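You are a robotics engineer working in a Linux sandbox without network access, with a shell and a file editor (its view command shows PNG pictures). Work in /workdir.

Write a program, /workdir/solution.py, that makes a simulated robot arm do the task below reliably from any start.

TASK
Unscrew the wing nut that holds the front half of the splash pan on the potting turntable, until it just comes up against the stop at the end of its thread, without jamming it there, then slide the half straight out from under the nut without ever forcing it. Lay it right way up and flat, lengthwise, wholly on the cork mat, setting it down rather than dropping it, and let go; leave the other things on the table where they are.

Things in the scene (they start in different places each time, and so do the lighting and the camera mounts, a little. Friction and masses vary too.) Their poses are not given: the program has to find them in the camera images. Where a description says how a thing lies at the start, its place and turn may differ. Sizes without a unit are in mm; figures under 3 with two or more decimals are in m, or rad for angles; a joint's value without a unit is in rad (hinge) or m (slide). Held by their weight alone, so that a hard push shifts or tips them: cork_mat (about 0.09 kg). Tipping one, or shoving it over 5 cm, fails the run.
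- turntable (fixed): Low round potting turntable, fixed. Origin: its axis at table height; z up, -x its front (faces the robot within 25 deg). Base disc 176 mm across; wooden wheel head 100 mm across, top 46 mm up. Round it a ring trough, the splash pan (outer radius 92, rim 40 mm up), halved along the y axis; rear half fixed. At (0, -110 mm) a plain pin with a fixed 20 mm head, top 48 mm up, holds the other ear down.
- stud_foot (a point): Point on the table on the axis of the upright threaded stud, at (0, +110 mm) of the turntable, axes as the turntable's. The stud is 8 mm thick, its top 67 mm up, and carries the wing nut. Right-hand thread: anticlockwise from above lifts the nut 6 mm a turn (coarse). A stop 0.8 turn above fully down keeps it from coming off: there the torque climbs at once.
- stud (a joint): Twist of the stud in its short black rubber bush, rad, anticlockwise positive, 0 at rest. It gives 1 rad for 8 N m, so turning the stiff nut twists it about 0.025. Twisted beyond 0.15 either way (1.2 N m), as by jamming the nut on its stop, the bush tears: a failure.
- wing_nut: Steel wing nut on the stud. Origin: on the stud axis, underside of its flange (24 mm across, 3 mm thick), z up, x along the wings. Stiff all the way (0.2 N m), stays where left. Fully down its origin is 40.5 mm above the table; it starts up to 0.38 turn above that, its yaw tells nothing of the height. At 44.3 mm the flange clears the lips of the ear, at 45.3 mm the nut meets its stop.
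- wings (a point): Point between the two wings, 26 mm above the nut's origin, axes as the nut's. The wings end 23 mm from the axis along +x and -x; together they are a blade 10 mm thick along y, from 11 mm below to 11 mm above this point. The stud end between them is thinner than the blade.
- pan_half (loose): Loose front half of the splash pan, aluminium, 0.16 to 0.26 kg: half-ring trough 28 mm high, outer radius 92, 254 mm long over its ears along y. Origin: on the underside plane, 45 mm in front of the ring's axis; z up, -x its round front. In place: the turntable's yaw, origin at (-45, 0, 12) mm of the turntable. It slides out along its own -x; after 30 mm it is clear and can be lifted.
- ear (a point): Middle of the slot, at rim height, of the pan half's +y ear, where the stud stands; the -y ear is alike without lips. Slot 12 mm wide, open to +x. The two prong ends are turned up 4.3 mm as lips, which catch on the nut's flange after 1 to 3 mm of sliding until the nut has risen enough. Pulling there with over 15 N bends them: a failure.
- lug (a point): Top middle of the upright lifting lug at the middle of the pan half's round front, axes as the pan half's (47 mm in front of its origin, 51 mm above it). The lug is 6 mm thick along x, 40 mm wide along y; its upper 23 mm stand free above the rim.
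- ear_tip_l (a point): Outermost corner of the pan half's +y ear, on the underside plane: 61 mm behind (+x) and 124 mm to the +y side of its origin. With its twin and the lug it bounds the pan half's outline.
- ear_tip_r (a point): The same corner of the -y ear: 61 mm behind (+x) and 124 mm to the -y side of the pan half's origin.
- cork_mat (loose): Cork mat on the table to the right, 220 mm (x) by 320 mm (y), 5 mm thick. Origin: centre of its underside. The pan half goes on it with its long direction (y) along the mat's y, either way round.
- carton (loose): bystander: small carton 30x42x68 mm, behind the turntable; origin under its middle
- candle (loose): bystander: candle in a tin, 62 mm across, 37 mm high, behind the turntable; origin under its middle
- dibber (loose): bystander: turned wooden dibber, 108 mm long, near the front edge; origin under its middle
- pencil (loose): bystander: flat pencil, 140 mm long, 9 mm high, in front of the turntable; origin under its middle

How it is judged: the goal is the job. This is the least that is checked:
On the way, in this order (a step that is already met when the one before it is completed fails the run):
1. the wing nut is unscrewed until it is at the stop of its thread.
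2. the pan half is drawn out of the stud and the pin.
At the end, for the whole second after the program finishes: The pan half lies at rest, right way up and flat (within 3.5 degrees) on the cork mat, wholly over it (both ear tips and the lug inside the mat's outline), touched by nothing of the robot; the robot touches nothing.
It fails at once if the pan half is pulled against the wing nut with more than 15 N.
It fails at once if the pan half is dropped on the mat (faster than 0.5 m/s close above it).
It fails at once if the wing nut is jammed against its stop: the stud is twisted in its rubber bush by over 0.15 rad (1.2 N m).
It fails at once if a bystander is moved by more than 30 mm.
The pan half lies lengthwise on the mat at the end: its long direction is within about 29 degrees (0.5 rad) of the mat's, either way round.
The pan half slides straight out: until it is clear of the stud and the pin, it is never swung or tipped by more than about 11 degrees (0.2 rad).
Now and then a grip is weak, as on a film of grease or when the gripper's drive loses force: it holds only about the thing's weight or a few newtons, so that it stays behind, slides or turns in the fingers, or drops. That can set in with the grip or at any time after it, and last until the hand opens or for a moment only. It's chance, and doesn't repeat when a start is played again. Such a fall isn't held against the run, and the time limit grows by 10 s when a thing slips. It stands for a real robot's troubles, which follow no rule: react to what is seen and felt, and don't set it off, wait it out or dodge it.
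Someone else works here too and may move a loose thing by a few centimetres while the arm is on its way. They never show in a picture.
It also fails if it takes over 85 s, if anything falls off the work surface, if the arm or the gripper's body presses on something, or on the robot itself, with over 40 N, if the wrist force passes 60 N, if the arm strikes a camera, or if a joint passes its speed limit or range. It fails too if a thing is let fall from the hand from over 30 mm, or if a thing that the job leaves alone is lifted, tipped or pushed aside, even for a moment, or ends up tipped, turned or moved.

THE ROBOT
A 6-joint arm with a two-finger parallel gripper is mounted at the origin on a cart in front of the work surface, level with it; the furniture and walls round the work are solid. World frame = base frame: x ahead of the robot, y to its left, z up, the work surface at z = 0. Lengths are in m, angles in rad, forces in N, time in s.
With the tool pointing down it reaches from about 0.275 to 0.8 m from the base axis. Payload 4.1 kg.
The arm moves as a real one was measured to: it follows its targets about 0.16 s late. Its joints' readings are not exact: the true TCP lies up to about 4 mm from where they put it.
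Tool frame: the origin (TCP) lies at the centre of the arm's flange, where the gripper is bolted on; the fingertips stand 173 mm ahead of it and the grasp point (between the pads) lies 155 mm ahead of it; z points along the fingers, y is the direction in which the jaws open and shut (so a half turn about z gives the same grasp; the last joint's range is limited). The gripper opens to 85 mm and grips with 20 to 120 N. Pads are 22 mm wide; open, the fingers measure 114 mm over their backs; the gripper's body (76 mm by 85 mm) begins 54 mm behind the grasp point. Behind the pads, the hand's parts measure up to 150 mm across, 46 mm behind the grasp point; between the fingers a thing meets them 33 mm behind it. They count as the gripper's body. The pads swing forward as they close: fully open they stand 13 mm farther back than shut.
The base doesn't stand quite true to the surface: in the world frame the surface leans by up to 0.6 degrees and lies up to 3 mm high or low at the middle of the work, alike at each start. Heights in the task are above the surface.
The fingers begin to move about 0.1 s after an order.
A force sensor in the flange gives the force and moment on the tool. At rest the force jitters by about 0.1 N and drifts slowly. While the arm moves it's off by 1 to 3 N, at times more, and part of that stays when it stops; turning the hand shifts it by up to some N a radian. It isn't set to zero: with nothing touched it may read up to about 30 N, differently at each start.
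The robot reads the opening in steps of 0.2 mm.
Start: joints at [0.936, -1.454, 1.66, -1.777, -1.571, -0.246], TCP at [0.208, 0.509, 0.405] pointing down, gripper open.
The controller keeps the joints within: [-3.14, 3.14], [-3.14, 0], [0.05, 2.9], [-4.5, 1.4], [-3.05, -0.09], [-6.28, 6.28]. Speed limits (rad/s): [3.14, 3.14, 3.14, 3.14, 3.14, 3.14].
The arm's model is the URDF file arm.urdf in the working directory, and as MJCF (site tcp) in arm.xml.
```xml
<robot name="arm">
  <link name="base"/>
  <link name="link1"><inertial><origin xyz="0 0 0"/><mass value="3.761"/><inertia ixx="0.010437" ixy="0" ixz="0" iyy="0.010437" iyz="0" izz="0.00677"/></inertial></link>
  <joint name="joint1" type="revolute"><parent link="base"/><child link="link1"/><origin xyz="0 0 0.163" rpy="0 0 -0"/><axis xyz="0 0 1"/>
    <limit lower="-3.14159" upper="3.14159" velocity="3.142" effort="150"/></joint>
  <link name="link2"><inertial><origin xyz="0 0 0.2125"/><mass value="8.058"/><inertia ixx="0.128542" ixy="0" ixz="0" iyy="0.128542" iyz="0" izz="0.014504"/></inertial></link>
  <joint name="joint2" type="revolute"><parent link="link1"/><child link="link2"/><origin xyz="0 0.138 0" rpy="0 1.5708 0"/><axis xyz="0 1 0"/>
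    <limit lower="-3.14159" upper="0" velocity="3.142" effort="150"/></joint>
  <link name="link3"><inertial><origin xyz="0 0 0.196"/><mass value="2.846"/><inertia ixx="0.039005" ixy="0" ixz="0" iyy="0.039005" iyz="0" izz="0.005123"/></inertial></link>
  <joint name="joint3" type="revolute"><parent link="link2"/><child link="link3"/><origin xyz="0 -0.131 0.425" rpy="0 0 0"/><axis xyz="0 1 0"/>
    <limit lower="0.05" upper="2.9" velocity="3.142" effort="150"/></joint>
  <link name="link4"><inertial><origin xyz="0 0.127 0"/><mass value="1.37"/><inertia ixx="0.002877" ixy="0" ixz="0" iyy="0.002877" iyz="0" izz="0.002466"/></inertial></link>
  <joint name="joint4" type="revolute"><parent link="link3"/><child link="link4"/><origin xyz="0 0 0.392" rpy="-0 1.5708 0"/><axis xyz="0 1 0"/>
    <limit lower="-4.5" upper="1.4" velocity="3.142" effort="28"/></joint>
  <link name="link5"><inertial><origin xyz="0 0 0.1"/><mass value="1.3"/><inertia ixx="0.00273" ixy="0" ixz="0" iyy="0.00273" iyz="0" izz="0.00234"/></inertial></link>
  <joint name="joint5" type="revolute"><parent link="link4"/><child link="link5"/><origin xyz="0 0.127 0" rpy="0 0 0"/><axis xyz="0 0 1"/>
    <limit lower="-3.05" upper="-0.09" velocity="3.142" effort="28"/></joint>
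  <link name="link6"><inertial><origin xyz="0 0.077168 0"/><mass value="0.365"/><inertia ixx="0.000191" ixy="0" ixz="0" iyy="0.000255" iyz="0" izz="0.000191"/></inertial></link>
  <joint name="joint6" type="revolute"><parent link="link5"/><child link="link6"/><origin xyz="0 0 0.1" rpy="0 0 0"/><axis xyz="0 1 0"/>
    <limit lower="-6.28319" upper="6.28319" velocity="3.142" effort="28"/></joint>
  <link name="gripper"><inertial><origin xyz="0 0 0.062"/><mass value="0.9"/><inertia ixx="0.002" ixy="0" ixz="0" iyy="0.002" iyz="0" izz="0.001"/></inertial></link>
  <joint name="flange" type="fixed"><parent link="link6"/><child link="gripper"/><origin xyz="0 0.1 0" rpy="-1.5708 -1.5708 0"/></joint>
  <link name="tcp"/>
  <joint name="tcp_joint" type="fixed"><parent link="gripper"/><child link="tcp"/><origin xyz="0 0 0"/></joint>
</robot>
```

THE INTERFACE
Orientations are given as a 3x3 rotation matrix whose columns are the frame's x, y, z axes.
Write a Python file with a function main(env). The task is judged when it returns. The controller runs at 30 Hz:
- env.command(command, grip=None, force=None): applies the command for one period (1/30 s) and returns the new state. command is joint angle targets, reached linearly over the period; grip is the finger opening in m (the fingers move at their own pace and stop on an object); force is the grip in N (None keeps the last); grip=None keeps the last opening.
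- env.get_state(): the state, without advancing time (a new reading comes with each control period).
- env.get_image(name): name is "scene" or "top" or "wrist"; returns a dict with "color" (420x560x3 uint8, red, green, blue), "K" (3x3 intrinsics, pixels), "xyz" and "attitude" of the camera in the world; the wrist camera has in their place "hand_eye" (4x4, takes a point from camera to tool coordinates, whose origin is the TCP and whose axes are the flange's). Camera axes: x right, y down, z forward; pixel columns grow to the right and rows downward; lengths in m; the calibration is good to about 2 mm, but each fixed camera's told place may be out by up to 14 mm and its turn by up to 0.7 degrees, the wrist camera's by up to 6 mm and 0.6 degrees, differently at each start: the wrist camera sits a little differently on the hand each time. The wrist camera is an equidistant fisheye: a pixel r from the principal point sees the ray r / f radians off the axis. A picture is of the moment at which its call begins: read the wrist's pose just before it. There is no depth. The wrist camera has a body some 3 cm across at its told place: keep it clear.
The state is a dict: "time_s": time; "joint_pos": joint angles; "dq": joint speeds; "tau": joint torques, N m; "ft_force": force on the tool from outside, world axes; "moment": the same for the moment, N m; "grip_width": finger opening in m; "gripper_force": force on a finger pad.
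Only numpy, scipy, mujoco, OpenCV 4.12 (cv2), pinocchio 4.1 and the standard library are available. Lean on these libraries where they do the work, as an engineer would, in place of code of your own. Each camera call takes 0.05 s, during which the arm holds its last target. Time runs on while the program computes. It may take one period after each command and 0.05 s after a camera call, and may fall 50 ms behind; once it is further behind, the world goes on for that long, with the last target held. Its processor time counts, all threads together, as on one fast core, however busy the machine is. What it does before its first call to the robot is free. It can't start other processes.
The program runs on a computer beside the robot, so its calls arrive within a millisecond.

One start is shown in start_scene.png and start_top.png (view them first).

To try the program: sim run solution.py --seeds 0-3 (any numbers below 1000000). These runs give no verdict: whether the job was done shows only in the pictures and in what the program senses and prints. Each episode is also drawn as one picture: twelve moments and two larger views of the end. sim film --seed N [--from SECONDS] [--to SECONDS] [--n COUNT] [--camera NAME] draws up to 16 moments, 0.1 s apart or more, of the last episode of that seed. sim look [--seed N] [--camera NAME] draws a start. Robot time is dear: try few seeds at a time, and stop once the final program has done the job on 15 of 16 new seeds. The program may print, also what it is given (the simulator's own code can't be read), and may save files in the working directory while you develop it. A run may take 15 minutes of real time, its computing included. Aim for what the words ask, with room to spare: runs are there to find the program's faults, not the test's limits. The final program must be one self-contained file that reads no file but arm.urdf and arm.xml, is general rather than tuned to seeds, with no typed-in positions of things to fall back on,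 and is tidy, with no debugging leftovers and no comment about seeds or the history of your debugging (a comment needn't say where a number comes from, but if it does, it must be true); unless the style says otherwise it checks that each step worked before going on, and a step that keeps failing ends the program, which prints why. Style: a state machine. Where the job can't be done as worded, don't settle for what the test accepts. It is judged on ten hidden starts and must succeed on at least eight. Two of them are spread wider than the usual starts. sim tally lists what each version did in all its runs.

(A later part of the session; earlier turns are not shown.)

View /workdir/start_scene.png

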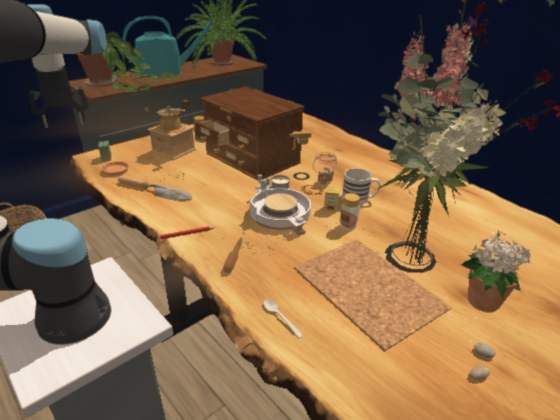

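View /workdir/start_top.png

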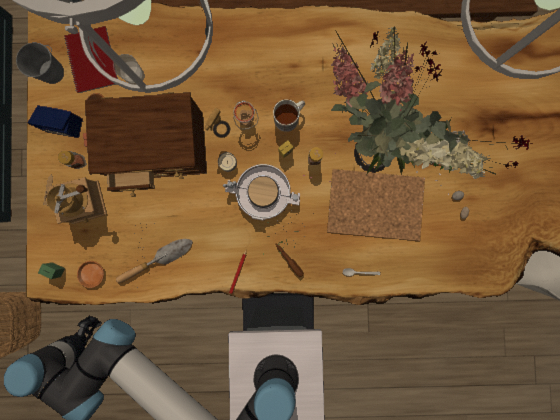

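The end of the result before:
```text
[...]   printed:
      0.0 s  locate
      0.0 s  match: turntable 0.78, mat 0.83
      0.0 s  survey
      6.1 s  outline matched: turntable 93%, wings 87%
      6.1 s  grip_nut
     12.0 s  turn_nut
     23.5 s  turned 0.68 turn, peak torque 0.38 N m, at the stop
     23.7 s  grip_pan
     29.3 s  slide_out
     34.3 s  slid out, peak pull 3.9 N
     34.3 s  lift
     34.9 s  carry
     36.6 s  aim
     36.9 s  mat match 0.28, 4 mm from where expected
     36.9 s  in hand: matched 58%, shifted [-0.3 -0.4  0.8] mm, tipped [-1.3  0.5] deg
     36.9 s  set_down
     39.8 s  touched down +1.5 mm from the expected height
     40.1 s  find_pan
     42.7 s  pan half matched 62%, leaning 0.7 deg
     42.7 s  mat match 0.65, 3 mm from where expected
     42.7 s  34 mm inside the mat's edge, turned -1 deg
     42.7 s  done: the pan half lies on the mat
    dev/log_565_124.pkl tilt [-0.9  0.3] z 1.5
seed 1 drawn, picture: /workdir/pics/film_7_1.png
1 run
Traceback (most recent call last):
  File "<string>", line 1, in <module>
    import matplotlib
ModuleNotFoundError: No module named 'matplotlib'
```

View /workdir/pics/film_7_1.png

```bash
cd /workdir; cat > dev/tr.py <<'E'
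import pickle,sys,numpy as np
L=pickle.load(open(sys.argv[1],'rb')); s=np.array(L['s']); a,b,k=float(sys.argv[2]),float(sys.argv[3]),int(sys.argv[4])
for r in s[(s[:,0]>=a)&(s[:,0]<=b)][::k]:
    print('%5.2f xyz %6.1f %6.1f %5.1f yaw %5.3f (j %5.3f) F %5.1f %5.1f %5.1f M %5.2f %5.2f %6.3f w %4.1f gf %4.1f'%(r[0],*r[1:4]*1e3,r[6],r[15]-r[20],*r[7:13],r[13]*1e3,r[14]))
E
python3 dev/tr.py dev/log_565_124.pkl 10.5 22.6 8; python3 dev/tr.py dev/log_565_124.pkl 22.7 24 1;  python3 dev/tr.py dev/log_565_124.pkl 28 39 6; python3 dev/tr.py dev/log_565_124.pkl 39 40.2 1
```

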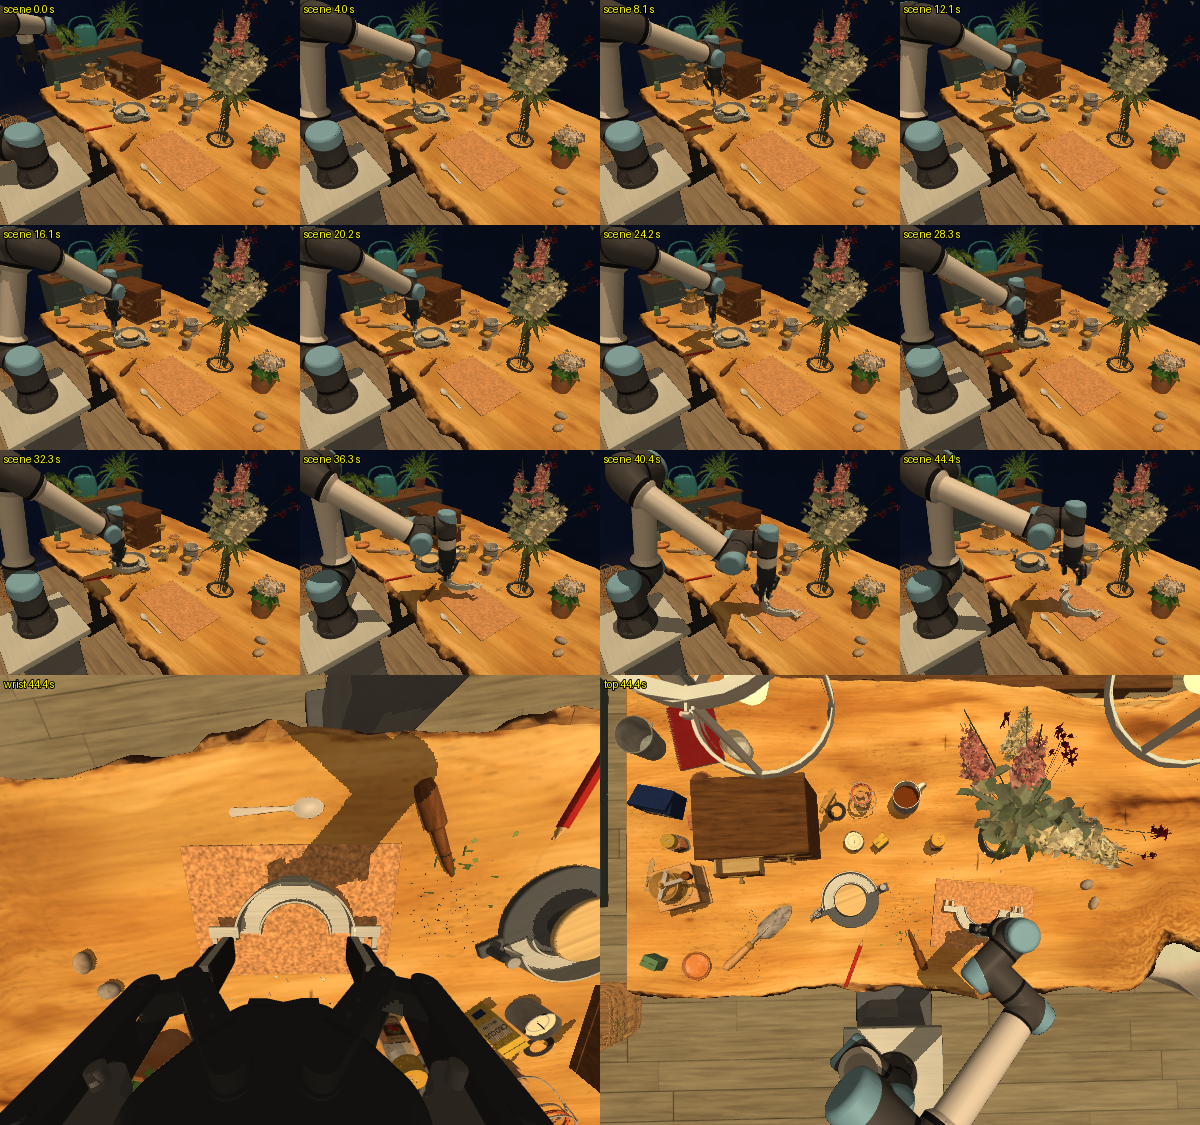

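```text
10.53 xyz  527.3  227.6  92.7 yaw 1.259 (j 1.259) F  -0.1  -0.4   0.5 M  0.02  0.01 -0.008 w 28.0 gf  0.0
10.79 xyz  527.3  227.6  85.2 yaw 1.259 (j 1.259) F  -0.2  -0.4  -0.2 M -0.01 -0.01 -0.002 w 28.0 gf  0.0
11.06 xyz  527.3  227.6  68.3 yaw 1.259 (j 1.259) F  -0.1  -0.1  -0.3 M -0.01  0.01 -0.000 w 28.0 gf  0.0
11.32 xyz  527.3  227.6  62.7 yaw 1.259 (j 1.259) F  -0.1  -1.0  -0.8 M -0.02  0.00 -0.010 w 28.0 gf  0.0
11.59 xyz  527.3  227.6  62.7 yaw 1.259 (j 1.259) F   0.3  -0.6  -0.2 M -0.01  0.00 -0.008 w 28.0 gf  0.0
11.86 xyz  527.3  227.6  62.7 yaw 1.259 (j 1.259) F  -1.4   0.1   1.3 M  0.06  0.42 -0.037 w  8.7 gf 38.0
12.12 xyz  527.3  227.6  62.7 yaw 1.270 (j 1.260) F  -1.4  -0.5   2.2 M -0.06  0.41 -0.033 w  8.7 gf 37.9
12.39 xyz  527.3  227.6  62.8 yaw 1.346 (j 1.298) F  -1.6   0.1   1.6 M -0.01  0.34 -0.198 w  8.7 gf 37.8
12.66 xyz  527.3  227.6  63.0 yaw 1.489 (j 1.404) F  -1.4   0.9   1.2 M  0.01  0.23 -0.191 w  8.7 gf 37.8
12.93 xyz  527.2  227.6  63.1 yaw 1.649 (j 1.558) F  -0.2   0.3   0.3 M  0.02  0.12 -0.199 w  8.7 gf 37.7
13.19 xyz  527.2  227.6  63.3 yaw 1.809 (j 1.718) F  -1.5   0.1   0.5 M  0.04  0.02 -0.181 w  8.7 gf 37.7
13.46 xyz  527.2  227.6  63.4 yaw 1.969 (j 1.878) F   0.2   0.4  -0.2 M  0.07 -0.07 -0.202 w  8.7 gf 37.7
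13.72 xyz  527.2  227.6  63.6 yaw 2.129 (j 2.038) F   0.2   1.0  -0.6 M  0.09 -0.15 -0.182 w  8.7 gf 37.6
13.99 xyz  527.2  227.6  63.7 yaw 2.289 (j 2.198) F  -0.0   1.3  -0.1 M  0.16 -0.22 -0.191 w  8.7 gf 37.6
14.26 xyz  527.2  227.6  63.9 yaw 2.449 (j 2.358) F   0.9   1.3  -0.1 M  0.20 -0.30 -0.200 w  8.7 gf 37.6
14.53 xyz  527.2  227.6  64.0 yaw 2.609 (j 2.518) F   0.8   1.8  -0.8 M  0.26 -0.36 -0.179 w  8.7 gf 37.6
14.79 xyz  527.2  227.6  64.2 yaw 2.769 (j 2.678) F   1.2   1.9  -1.4 M  0.30 -0.42 -0.185 w  8.7 gf 37.6
15.06 xyz  527.2  227.6  64.3 yaw 2.929 (j 2.838) F   1.5   0.9  -1.3 M  0.37 -0.45 -0.172 w  8.7 gf 37.6
15.32 xyz  527.3  227.6  64.5 yaw 3.089 (j 2.998) F   1.0   2.6  -1.6 M  0.42 -0.48 -0.185 w  8.7 gf 37.5
15.59 xyz  527.3  227.7  64.6 yaw 3.249 (j 3.158) F   1.3   1.9  -1.4 M  0.44 -0.47 -0.174 w  8.7 gf 37.6
15.86 xyz  527.3  227.7  64.7 yaw 3.378 (j 3.310) F   1.1   3.0  -1.8 M  0.46 -0.46 -0.189 w  8.7 gf 37.6
16.12 xyz  527.3  227.7  64.8 yaw 3.459 (j 3.412) F   1.1   1.6  -1.0 M  0.41 -0.43 -0.167 w  8.7 gf 37.6
16.39 xyz  527.3  227.8  64.9 yaw 3.539 (j 3.493) F   1.1   2.3  -1.2 M  0.41 -0.43 -0.174 w  8.7 gf 37.6
16.66 xyz  527.3  227.8  65.0 yaw 3.619 (j 3.573) F   1.0   2.8  -0.5 M  0.40 -0.39 -0.184 w  8.7 gf 37.6
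16.93 xyz  527.3  227.8  65.0 yaw 3.699 (j 3.653) F   1.5   2.3  -1.0 M  0.35 -0.39 -0.182 w  8.7 gf 37.6
17.19 xyz  527.3  227.9  65.1 yaw 3.779 (j 3.733) F   1.1   2.9  -0.2 M  0.33 -0.36 -0.189 w  8.7 gf 37.6
17.46 xyz  527.3  227.9  65.2 yaw 3.859 (j 3.813) F   1.0   2.1  -1.0 M  0.30 -0.33 -0.175 w  8.7 gf 37.6
17.73 xyz  527.3  228.0  65.3 yaw 3.939 (j 3.893) F   1.0   2.8  -1.3 M  0.29 -0.30 -0.182 w  8.7 gf 37.6
17.99 xyz  527.3  228.0  65.3 yaw 4.019 (j 3.973) F   0.4   2.4  -1.1 M  0.22 -0.25 -0.192 w  8.7 gf 37.7
18.26 xyz  527.3  228.0  65.4 yaw 4.099 (j 4.053) F   0.2   1.0   0.2 M  0.19 -0.20 -0.176 w  8.7 gf 37.7
18.52 xyz  527.3  228.0  65.5 yaw 4.179 (j 4.133) F  -0.1   2.2  -0.1 M  0.20 -0.18 -0.180 w  8.7 gf 37.7
18.79 xyz  527.3  228.0  65.6 yaw 4.259 (j 4.213) F   0.8   1.5  -0.2 M  0.19 -0.14 -0.174 w  8.7 gf 37.7
19.06 xyz  527.3  228.0  65.7 yaw 4.339 (j 4.293) F  -0.1   1.7   0.0 M  0.19 -0.10 -0.186 w  8.7 gf 37.7
19.32 xyz  527.3  228.1  65.7 yaw 4.419 (j 4.373) F   1.0   2.2  -0.6 M  0.20 -0.05 -0.175 w  8.7 gf 37.7
19.59 xyz  527.3  228.1  65.8 yaw 4.499 (j 4.453) F   0.0   1.8   0.1 M  0.18 -0.01 -0.184 w  8.7 gf 37.7
19.86 xyz  527.3  228.1  65.9 yaw 4.579 (j 4.533) F  -0.2   1.4   0.3 M  0.17  0.05 -0.195 w  8.7 gf 37.7
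20.12 xyz  527.3  228.1  66.0 yaw 4.659 (j 4.613) F  -0.6   2.1  -0.2 M  0.16  0.10 -0.200 w  8.7 gf 37.7
20.39 xyz  527.3  228.1  66.0 yaw 4.739 (j 4.693) F  -1.4   2.4   0.2 M  0.11  0.16 -0.191 w  8.7 gf 37.8
20.66 xyz  527.3  228.1  66.1 yaw 4.819 (j 4.773) F  -0.9   0.5   0.9 M  0.07  0.21 -0.191 w  8.7 gf 37.8
20.93 xyz  527.3  228.1  66.2 yaw 4.899 (j 4.853) F  -1.3   1.0   0.3 M  0.07  0.27 -0.203 w  8.7 gf 37.8
21.19 xyz  527.3  228.1  66.3 yaw 4.979 (j 4.933) F  -0.5   1.6   0.6 M  0.05  0.31 -0.182 w  8.7 gf 37.8
21.46 xyz  527.3  228.1  66.3 yaw 5.059 (j 5.013) F  -1.3   1.5   1.6 M  0.01  0.37 -0.192 w  8.7 gf 37.8
21.73 xyz  527.2  228.2  66.4 yaw 5.139 (j 5.093) F  -1.9   1.6   1.7 M -0.01  0.40 -0.190 w  8.7 gf 37.8
21.99 xyz  527.2  228.2  66.5 yaw 5.219 (j 5.173) F  -2.3   1.1   0.7 M -0.03  0.43 -0.203 w  8.7 gf 37.8
22.26 xyz  527.2  228.2  66.6 yaw 5.299 (j 5.253) F  -1.1   0.9   1.6 M -0.07  0.43 -0.199 w  8.7 gf 37.8
22.52 xyz  527.2  228.2  66.7 yaw 5.379 (j 5.333) F  -1.8   1.0   2.3 M -0.10  0.46 -0.203 w  8.7 gf 37.8
22.73 xyz  527.2  228.2  66.7 yaw 5.439 (j 5.393) F  -1.2   1.0   1.6 M -0.10  0.46 -0.191 w  8.7 gf 37.8
22.76 xyz  527.2  228.2  66.8 yaw 5.449 (j 5.403) F  -1.2   1.2   1.4 M -0.11  0.46 -0.187 w  8.7 gf 37.8
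22.79 xyz  527.2  228.2  66.8 yaw 5.459 (j 5.413) F  -1.2   0.7   1.7 M -0.11  0.46 -0.193 w  8.7 gf 37.8
22.82 xyz  527.2  228.2  66.8 yaw 5.469 (j 5.423) F  -1.3   1.1   1.6 M -0.11  0.45 -0.181 w  8.7 gf 37.8
22.86 xyz  527.2  228.2  66.8 yaw 5.479 (j 5.433) F  -1.2   0.9   1.6 M -0.11  0.46 -0.201 w  8.7 gf 37.8
22.89 xyz  527.2  228.2  66.8 yaw 5.489 (j 5.443) F  -1.2   1.6   2.1 M -0.12  0.46 -0.184 w  8.7 gf 37.8
22.93 xyz  527.2  228.2  66.8 yaw 5.499 (j 5.453) F  -1.1   1.9   1.5 M -0.12  0.45 -0.192 w  8.7 gf 37.8
22.96 xyz  527.2  228.2  66.8 yaw 5.509 (j 5.463) F  -1.3   1.6   1.7 M -0.12  0.46 -0.184 w  8.7 gf 37.8
22.99 xyz  527.2  228.2  66.8 yaw 5.519 (j 5.473) F  -1.8   1.7   2.0 M -0.12  0.47 -0.195 w  8.7 gf 37.8
23.02 xyz  527.2  228.2  66.8 yaw 5.529 (j 5.483) F  -1.9   1.2   1.6 M -0.13  0.47 -0.202 w  8.7 gf 37.8
23.06 xyz  527.2  228.2  66.8 yaw 5.539 (j 5.493) F  -2.3   1.5   1.6 M -0.13  0.48 -0.204 w  8.7 gf 37.8
23.09 xyz  527.2  228.2  66.9 yaw 5.549 (j 5.503) F  -2.4   1.8   1.6 M -0.15  0.47 -0.201 w  8.7 gf 37.8
23.12 xyz  527.2  228.2  66.9 yaw 5.559 (j 5.513) F  -2.1   2.1   1.2 M -0.13  0.46 -0.223 w  8.7 gf 37.8
23.16 xyz  527.2  228.2  66.9 yaw 5.569 (j 5.523) F  -1.9   0.8   0.8 M -0.11  0.43 -0.282 w  8.7 gf 37.8
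23.19 xyz  527.2  228.2  66.9 yaw 5.579 (j 5.533) F  -1.5   0.7   0.9 M -0.10  0.42 -0.332 w  8.7 gf 37.9
23.23 xyz  527.2  228.2  66.8 yaw 5.539 (j 5.543) F  -1.2   1.5   0.8 M -0.09  0.40 -0.378 w  8.7 gf 37.9
23.26 xyz  527.2  228.2  66.8 yaw 5.539 (j 5.550) F  -0.4   1.0   0.5 M -0.10  0.38 -0.419 w  8.7 gf 37.9
23.29 xyz  527.2  228.2  66.8 yaw 5.539 (j 5.550) F  -0.9   1.1   0.4 M -0.08  0.38 -0.456 w  8.7 gf 37.9
23.32 xyz  527.2  228.2  66.8 yaw 5.539 (j 5.548) F  -1.0   1.0   0.8 M -0.08  0.39 -0.459 w  8.7 gf 37.9
23.36 xyz  527.2  228.2  66.8 yaw 5.539 (j 5.546) F  -1.7   0.9   0.5 M -0.08  0.40 -0.449 w  8.7 gf 37.9
23.39 xyz  527.2  228.2  66.8 yaw 5.539 (j 5.544) F  -1.5   1.2   0.8 M -0.08  0.41 -0.435 w  8.7 gf 37.9
23.43 xyz  527.2  228.2  66.8 yaw 5.539 (j 5.542) F  -1.4   0.8   0.7 M -0.08  0.40 -0.419 w  8.7 gf 37.9
23.46 xyz  527.2  228.2  66.8 yaw 5.539 (j 5.541) F  -1.3   1.1   0.8 M -0.08  0.41 -0.407 w  8.7 gf 37.9
23.49 xyz  527.2  228.2  66.8 yaw 5.539 (j 5.540) F  -1.4   1.2   0.7 M -0.09  0.40 -0.408 w  8.7 gf 37.9
23.52 xyz  527.2  228.2  66.8 yaw 5.539 (j 5.540) F  -1.2   0.9   1.0 M -0.10  0.41 -0.392 w  8.7 gf 37.9
23.56 xyz  527.2  228.2  66.8 yaw 5.539 (j 5.539) F  -1.3   1.2   1.0 M -0.09  0.41 -0.394 w  8.7 gf 37.9
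23.59 xyz  527.2  228.2  66.8 yaw 5.539 (j 5.539) F  -1.4   1.3   0.8 M -0.09  0.40 -0.387 w  8.7 gf 37.9
23.62 xyz  527.2  228.2  66.8 yaw 5.539 (j 5.539) F  -1.4   1.4   0.9 M -0.09  0.40 -0.387 w 12.3 gf  0.0
23.66 xyz  527.2  228.2  66.8 yaw 5.539 (j 5.539) F   0.3   1.3  -0.4 M  0.00 -0.02  0.013 w 17.0 gf  0.0
23.69 xyz  527.2  228.2  66.8 yaw 5.539 (j 5.539) F   0.3   1.1  -0.3 M  0.00 -0.02  0.015 w 21.9 gf  0.0
23.73 xyz  527.2  228.2  66.8 yaw 5.539 (j 5.539) F   0.5   1.6  -0.4 M  0.01 -0.02  0.018 w 26.6 gf  0.0
23.76 xyz  527.2  228.2  67.5 yaw 5.539 (j 5.539) F   0.3   1.6  -0.4 M -0.01 -0.01  0.027 w 28.0 gf  0.0
23.79 xyz  527.2  228.2  69.2 yaw 5.539 (j 5.539) F   0.4   1.6  -0.2 M  0.00 -0.02  0.023 w 28.0 gf  0.0
23.82 xyz  527.2  228.2  72.0 yaw 5.539 (j 5.539) F   0.3   1.5  -0.4 M  0.00 -0.01  0.027 w 28.0 gf  0.0
23.86 xyz  527.2  228.2  75.5 yaw 5.539 (j 5.539) F   1.1   1.1  -0.6 M  0.01 -0.02  0.018 w 28.0 gf  0.0
23.89 xyz  527.2  228.2  79.6 yaw 5.539 (j 5.539) F  -0.0   1.5  -1.0 M  0.01 -0.01  0.014 w 28.0 gf  0.0
23.93 xyz  527.2  228.2  83.8 yaw 5.539 (j 5.539) F   0.4   1.5  -1.3 M  0.01 -0.01  0.022 w 28.0 gf  0.0
23.96 xyz  527.2  228.2  87.9 yaw 5.539 (j 5.539) F   0.2   1.4  -1.5 M  0.01 -0.01  0.010 w 28.0 gf  0.0
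23.99 xyz  527.2  228.2  91.4 yaw 5.539 (j 5.539) F   0.3   1.8  -1.4 M  0.02 -0.01  0.016 w 28.0 gf  0.0
28.02 xyz  479.5   92.5  67.0 yaw 1.927 (j 1.927) F   0.1   0.2   0.9 M  0.03 -0.01  0.001 w 28.0 gf  0.0
28.23 xyz  479.5   92.5  54.7 yaw 1.927 (j 1.927) F   0.1   0.3   0.5 M  0.02  0.00 -0.008 w 28.0 gf  0.0
28.43 xyz  479.5   92.4  47.5 yaw 1.927 (j 1.927) F   0.5  -1.3   0.7 M  0.01  0.00 -0.008 w 28.0 gf  0.0
28.62 xyz  479.5   92.4  46.6 yaw 1.927 (j 1.927) F  -0.1  -0.1   0.6 M  0.01 -0.01  0.005 w 28.0 gf  0.0
28.82 xyz  479.5   92.4  46.6 yaw 1.927 (j 1.927) F  -0.0  -0.2   0.4 M  0.01 -0.01  0.003 w 28.0 gf  0.0
29.02 xyz  479.5   92.4  46.6 yaw 1.927 (j 1.927) F   0.0   0.2  -0.2 M  0.00 -0.01  0.002 w 19.7 gf  0.0
29.23 xyz  479.5   92.4  46.6 yaw 1.927 (j 1.927) F  -7.5  -1.0   8.5 M -0.38  2.00 -0.267 w  4.5 gf 62.4
29.43 xyz  479.3   92.4  46.7 yaw 1.927 (j 1.927) F  -6.9  -0.8   8.1 M -0.36  1.87 -0.262 w  4.5 gf 62.2
29.62 xyz  479.2   92.4  46.8 yaw 1.927 (j 1.927) F  -3.7  -0.9   3.3 M -0.31  1.05 -0.262 w  4.5 gf 61.5
29.82 xyz  479.0   92.4  46.8 yaw 1.927 (j 1.927) F  -2.4  -0.6   1.3 M -0.27  0.68 -0.247 w  4.5 gf 61.3
30.02 xyz  478.5   92.2  46.8 yaw 1.927 (j 1.927) F  -1.2   0.0  -0.1 M -0.11  0.31 -0.158 w  4.5 gf 61.1
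30.23 xyz  477.9   92.0  46.8 yaw 1.927 (j 1.927) F  -0.1   0.2  -0.9 M  0.00 -0.05 -0.003 w  4.5 gf 60.9
30.43 xyz  477.4   91.8  46.8 yaw 1.927 (j 1.927) F  -0.0   0.9  -1.0 M  0.01 -0.06 -0.009 w  4.5 gf 60.9
30.62 xyz  476.8   91.5  46.8 yaw 1.927 (j 1.927) F   0.4   0.7  -1.1 M  0.02 -0.07 -0.011 w  4.5 gf 60.9
30.82 xyz  476.2   91.3  46.8 yaw 1.927 (j 1.927) F   0.4   0.7  -0.7 M  0.01 -0.06 -0.023 w  4.5 gf 61.0
31.02 xyz  475.7   91.1  46.8 yaw 1.927 (j 1.927) F   0.8   0.1  -0.9 M  0.01 -0.06 -0.016 w  4.5 gf 61.0
31.23 xyz  475.1   90.9  46.8 yaw 1.927 (j 1.927) F   0.6   0.4  -1.2 M  0.00 -0.07 -0.019 w  4.5 gf 61.0
31.43 xyz  474.2   90.6  46.8 yaw 1.927 (j 1.927) F   0.3   0.0  -0.9 M -0.01 -0.08 -0.010 w  4.5 gf 61.0
31.62 xyz  472.8   90.0  46.8 yaw 1.927 (j 1.927) F  -0.1   0.0  -0.7 M -0.01 -0.08 -0.005 w  4.5 gf 61.0
31.82 xyz  470.7   89.3  46.8 yaw 1.927 (j 1.927) F  -0.2   0.0  -0.8 M -0.02 -0.08 -0.016 w  4.5 gf 61.0
32.02 xyz  468.4   88.4  46.8 yaw 1.927 (j 1.927) F   0.1   0.3  -0.8 M -0.03 -0.09 -0.022 w  4.5 gf 61.0
32.23 xyz  466.2   87.6  46.8 yaw 1.927 (j 1.927) F   0.0  -0.3  -0.9 M -0.04 -0.09 -0.021 w  4.5 gf 61.0
32.42 xyz  463.9   86.8  46.8 yaw 1.927 (j 1.927) F   0.5   0.1  -0.9 M -0.05 -0.11 -0.030 w  4.5 gf 61.0
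32.62 xyz  461.7   85.9  46.8 yaw 1.927 (j 1.927) F  -0.4  -0.0  -1.0 M  0.03 -0.08  0.009 w  4.5 gf 61.0
32.83 xyz  459.4   85.1  46.8 yaw 1.927 (j 1.927) F  -0.3   0.4  -0.5 M  0.03 -0.08  0.011 w  4.5 gf 61.0
33.02 xyz  457.2   84.2  46.8 yaw 1.927 (j 1.927) F  -0.1   0.3  -0.0 M  0.04 -0.09  0.004 w  4.5 gf 61.0
33.23 xyz  454.9   83.4  46.8 yaw 1.927 (j 1.927) F  -0.0   0.1  -0.1 M  0.04 -0.08  0.004 w  4.5 gf 61.0
33.42 xyz  452.7   82.6  46.8 yaw 1.927 (j 1.927) F   0.4  -0.5  -0.5 M  0.04 -0.09  0.002 w  4.5 gf 61.0
33.62 xyz  450.4   81.7  46.8 yaw 1.927 (j 1.927) F  -0.5   0.3  -0.4 M  0.03 -0.08  0.008 w  4.5 gf 61.0
33.83 xyz  447.3   80.6  46.8 yaw 1.927 (j 1.927) F   0.6   0.2  -0.3 M  0.03 -0.09  0.005 w  4.5 gf 61.0
34.02 xyz  442.9   78.9  46.8 yaw 1.927 (j 1.927) F   1.1  -0.7  -0.1 M  0.04 -0.12 -0.004 w  4.5 gf 61.0
34.23 xyz  438.2   77.2  46.8 yaw 1.927 (j 1.927) F   0.1   0.2  -0.7 M  0.02 -0.07 -0.004 w  4.5 gf 61.0
34.42 xyz  436.7   76.6  51.9 yaw 1.927 (j 1.927) F  -0.6  -0.1  -1.0 M -0.01 -0.01  0.004 w  4.5 gf 60.8
34.62 xyz  436.7   76.6  72.5 yaw 1.927 (j 1.927) F  -0.4  -0.4  -2.3 M -0.02  0.08  0.006 w  4.5 gf 60.8
34.83 xyz  436.7   76.7  89.3 yaw 1.927 (j 1.927) F   0.2  -0.2  -1.6 M -0.02  0.06 -0.005 w  4.5 gf 60.8
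35.02 xyz  441.3   64.3  90.6 yaw 1.927 (j 1.927) F  -0.6   0.1  -0.9 M  0.08  0.10  0.009 w  4.5 gf 60.8
35.23 xyz  456.5   23.4  90.6 yaw 1.927 (j 1.928) F  -0.6   0.9  -2.1 M  0.12  0.12  0.006 w  4.5 gf 60.8
35.42 xyz  461.0    9.3  90.6 yaw 1.924 (j 1.927) F   0.5  -0.5  -2.6 M -0.24 -0.01  0.004 w  4.5 gf 60.8
35.62 xyz  460.0  -15.7  90.7 yaw 1.873 (j 1.911) F  -0.5   0.6  -2.0 M  0.07  0.06  0.015 w  4.5 gf 60.8
35.83 xyz  457.9  -64.1  90.7 yaw 1.775 (j 1.849) F  -0.3   0.8  -1.5 M  0.10  0.07  0.020 w  4.5 gf 60.8
36.02 xyz  455.4 -123.0  90.8 yaw 1.657 (j 1.746) F  -1.1   0.1  -1.4 M  0.03  0.07  0.009 w  4.5 gf 60.8
36.23 xyz  453.1 -176.5  90.8 yaw 1.548 (j 1.629) F  -1.0   0.7  -1.8 M -0.04  0.08  0.005 w  4.5 gf 60.8
36.42 xyz  451.6 -210.4  90.8 yaw 1.480 (j 1.531) F   0.8  -2.4  -1.4 M -0.11  0.09 -0.007 w  4.5 gf 60.8
36.62 xyz  451.4 -217.3  90.8 yaw 1.466 (j 1.478) F  -0.8  -1.1  -1.7 M -0.16  0.08 -0.003 w  4.5 gf 60.8
36.83 xyz  451.4 -217.3  90.8 yaw 1.466 (j 1.467) F  -0.2  -0.2  -2.2 M -0.02  0.07 -0.006 w  4.5 gf 60.8
37.14 xyz  449.5 -230.0  88.0 yaw 1.461 (j 1.466) F  -0.2   1.1  -1.5 M  0.11  0.06 -0.001 w  4.5 gf 60.8
37.34 xyz  444.6 -265.0  80.2 yaw 1.449 (j 1.458) F   0.3   1.7  -1.9 M  0.13  0.06  0.008 w  4.5 gf 60.8
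37.54 xyz  441.3 -287.8  75.0 yaw 1.440 (j 1.446) F   0.5  -0.0  -0.9 M -0.06  0.09 -0.009 w  4.5 gf 60.8
37.74 xyz  441.2 -288.3  69.1 yaw 1.440 (j 1.440) F  -0.6  -0.0  -1.4 M -0.07  0.10 -0.010 w  4.5 gf 60.8
37.94 xyz  441.2 -288.4  54.7 yaw 1.440 (j 1.440) F   0.1   0.8  -1.0 M  0.03  0.08 -0.008 w  4.5 gf 60.8
38.14 xyz  441.2 -288.4  48.9 yaw 1.440 (j 1.440) F  -0.3  -0.3  -1.9 M  0.02  0.08 -0.009 w  4.5 gf 60.8
38.34 xyz  441.2 -288.4  48.9 yaw 1.440 (j 1.440) F   0.9  -0.7  -1.8 M  0.01  0.07 -0.016 w  4.5 gf 60.8
38.54 xyz  441.2 -288.4  48.1 yaw 1.440 (j 1.440) F   0.0  -0.2  -0.1 M  0.01 -0.00  0.005 w  4.5 gf 60.8
38.74 xyz  441.2 -288.4  46.5 yaw 1.440 (j 1.440) F  -0.4   0.6   0.3 M  0.01 -0.00  0.013 w  4.5 gf 60.8
38.94 xyz  441.2 -288.4  44.9 yaw 1.440 (j 1.440) F  -0.4   0.7   0.4 M  0.01  0.01  0.009 w  4.5 gf 60.8
39.01 xyz  441.2 -288.4  44.4 yaw 1.440 (j 1.440) F  -0.5   0.5   0.3 M  0.01  0.00  0.012 w  4.5 gf 60.8
39.04 xyz  441.2 -288.4  44.1 yaw 1.440 (j 1.440) F  -0.7   0.7   0.6 M  0.01  0.00  0.012 w  4.5 gf 60.8
39.08 xyz  441.2 -288.4  43.8 yaw 1.440 (j 1.440) F  -0.1   0.9   0.7 M  0.02 -0.00  0.009 w  4.5 gf 60.8
39.11 xyz  441.2 -288.4  43.6 yaw 1.440 (j 1.440) F  -0.7   0.7   0.7 M  0.01  0.00  0.016 w  4.5 gf 60.8
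39.14 xyz  441.2 -288.4  43.3 yaw 1.440 (j 1.440) F  -0.5   1.1   0.8 M  0.01  0.00  0.016 w  4.5 gf 60.8
39.17 xyz  441.2 -288.4  43.0 yaw 1.440 (j 1.440) F  -0.9   1.1   0.8 M  0.02  0.00  0.023 w  4.5 gf 60.8
39.21 xyz  441.2 -288.4  42.8 yaw 1.440 (j 1.440) F  -0.7   1.1   0.8 M  0.02  0.01  0.016 w  4.5 gf 60.8
39.24 xyz  441.2 -288.4  42.5 yaw 1.440 (j 1.440) F  -0.8   1.1   0.5 M  0.01 -0.01  0.017 w  4.5 gf 60.8
39.27 xyz  441.2 -288.4  42.2 yaw 1.440 (j 1.440) F  -1.1   1.2   0.5 M  0.02  0.01  0.025 w  4.5 gf 60.8
39.31 xyz  441.2 -288.4  42.0 yaw 1.440 (j 1.440) F  -1.0   0.7   0.2 M -0.00 -0.00  0.017 w  4.5 gf 60.8
39.34 xyz  441.2 -288.4  41.7 yaw 1.440 (j 1.440) F  -0.8   1.0   0.4 M  0.01  0.01  0.014 w  4.5 gf 60.8
39.38 xyz  441.2 -288.4  41.4 yaw 1.440 (j 1.440) F  -0.7   1.1   0.3 M  0.01  0.00  0.020 w  4.5 gf 60.9
39.41 xyz  441.2 -288.4  41.2 yaw 1.440 (j 1.440) F  -0.5   1.1   0.6 M  0.02 -0.03  0.014 w  4.5 gf 61.0
39.44 xyz  441.2 -288.4  40.9 yaw 1.440 (j 1.440) F  -1.2   0.9   1.5 M -0.02 -0.00  0.014 w  4.5 gf 61.1
39.48 xyz  441.2 -288.4  40.6 yaw 1.440 (j 1.440) F  -1.6   1.1   1.8 M -0.03 -0.01  0.019 w  4.5 gf 61.2
39.51 xyz  441.2 -288.4  40.4 yaw 1.440 (j 1.440) F  -1.7   1.2   2.6 M -0.05 -0.00  0.026 w  4.5 gf 62.1
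39.54 xyz  441.2 -288.4  41.4 yaw 1.440 (j 1.440) F  -2.9   2.3  10.0 M  0.32  0.38  0.034 w  4.5 gf 62.7
39.58 xyz  441.2 -288.4  41.4 yaw 1.440 (j 1.440) F  -3.9   3.3  13.8 M  0.57  0.61  0.035 w  4.5 gf 62.8
39.61 xyz  441.2 -288.4  41.4 yaw 1.440 (j 1.440) F  -3.8   3.6  14.2 M  0.59  0.63  0.038 w  4.5 gf 62.4
39.64 xyz  441.2 -288.4  41.4 yaw 1.440 (j 1.440) F  -2.7   2.7  11.0 M  0.36  0.38  0.031 w  4.5 gf 62.0
39.67 xyz  441.2 -288.4  41.4 yaw 1.440 (j 1.440) F  -1.7   1.5   8.3 M  0.10  0.09  0.035 w  4.5 gf 61.7
39.71 xyz  441.2 -288.4  41.4 yaw 1.440 (j 1.440) F  -1.1   1.1   6.9 M -0.06 -0.08  0.038 w  4.5 gf 61.6
39.74 xyz  441.2 -288.4  41.4 yaw 1.440 (j 1.440) F  -0.5   0.4   5.8 M -0.16 -0.21  0.036 w  4.5 gf 61.5
39.77 xyz  441.2 -288.4  41.4 yaw 1.440 (j 1.440) F  -0.5   0.4   5.2 M -0.21 -0.28  0.039 w  4.5 gf 61.5
39.81 xyz  441.2 -288.4  41.4 yaw 1.440 (j 1.440) F  -0.2   0.3   5.0 M -0.25 -0.31  0.036 w  4.5 gf 61.5
39.84 xyz  441.2 -288.4  41.4 yaw 1.440 (j 1.440) F  -0.1   0.4   5.0 M -0.27 -0.33  0.032 w  4.5 gf 61.5
39.88 xyz  441.2 -288.4  41.4 yaw 1.440 (j 1.440) F  -0.0   0.6   4.7 M -0.26 -0.33  0.029 w  4.5 gf 61.5
39.91 xyz  441.2 -288.4  41.4 yaw 1.440 (j 1.440) F  -0.4   0.4   4.6 M -0.26 -0.35  0.041 w  4.5 gf 61.5
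39.94 xyz  441.2 -288.4  41.4 yaw 1.440 (j 1.440) F   0.1   0.1   4.5 M -0.28 -0.35  0.033 w  8.1 gf  0.0
39.98 xyz  441.2 -288.4  41.4 yaw 1.440 (j 1.440) F  -1.0   0.6   2.4 M  0.02 -0.06  0.020 w 12.9 gf  0.0
40.01 xyz  441.2 -288.4  41.4 yaw 1.440 (j 1.440) F  -1.0   0.7   2.6 M  0.02 -0.06  0.018 w 17.8 gf  0.0
40.04 xyz  441.2 -288.4  41.4 yaw 1.440 (j 1.440) F  -1.1   0.8   2.2 M  0.00 -0.07  0.014 w 22.7 gf  0.0
40.08 xyz  441.2 -288.4  41.4 yaw 1.440 (j 1.440) F  -0.8   0.7   2.3 M  0.01 -0.07  0.021 w 27.2 gf  0.0
40.11 xyz  441.2 -288.4  42.4 yaw 1.440 (j 1.440) F  -0.9   0.9   2.4 M -0.00 -0.07  0.013 w 28.0 gf  0.0
40.14 xyz  441.2 -288.4  45.4 yaw 1.440 (j 1.440) F  -1.0   0.7   2.4 M  0.01 -0.08  0.022 w 28.0 gf  0.0
40.17 xyz  441.2 -288.4  50.1 yaw 1.440 (j 1.440) F  -0.9   0.9   2.0 M -0.00 -0.08  0.017 w 28.0 gf  0.0
```

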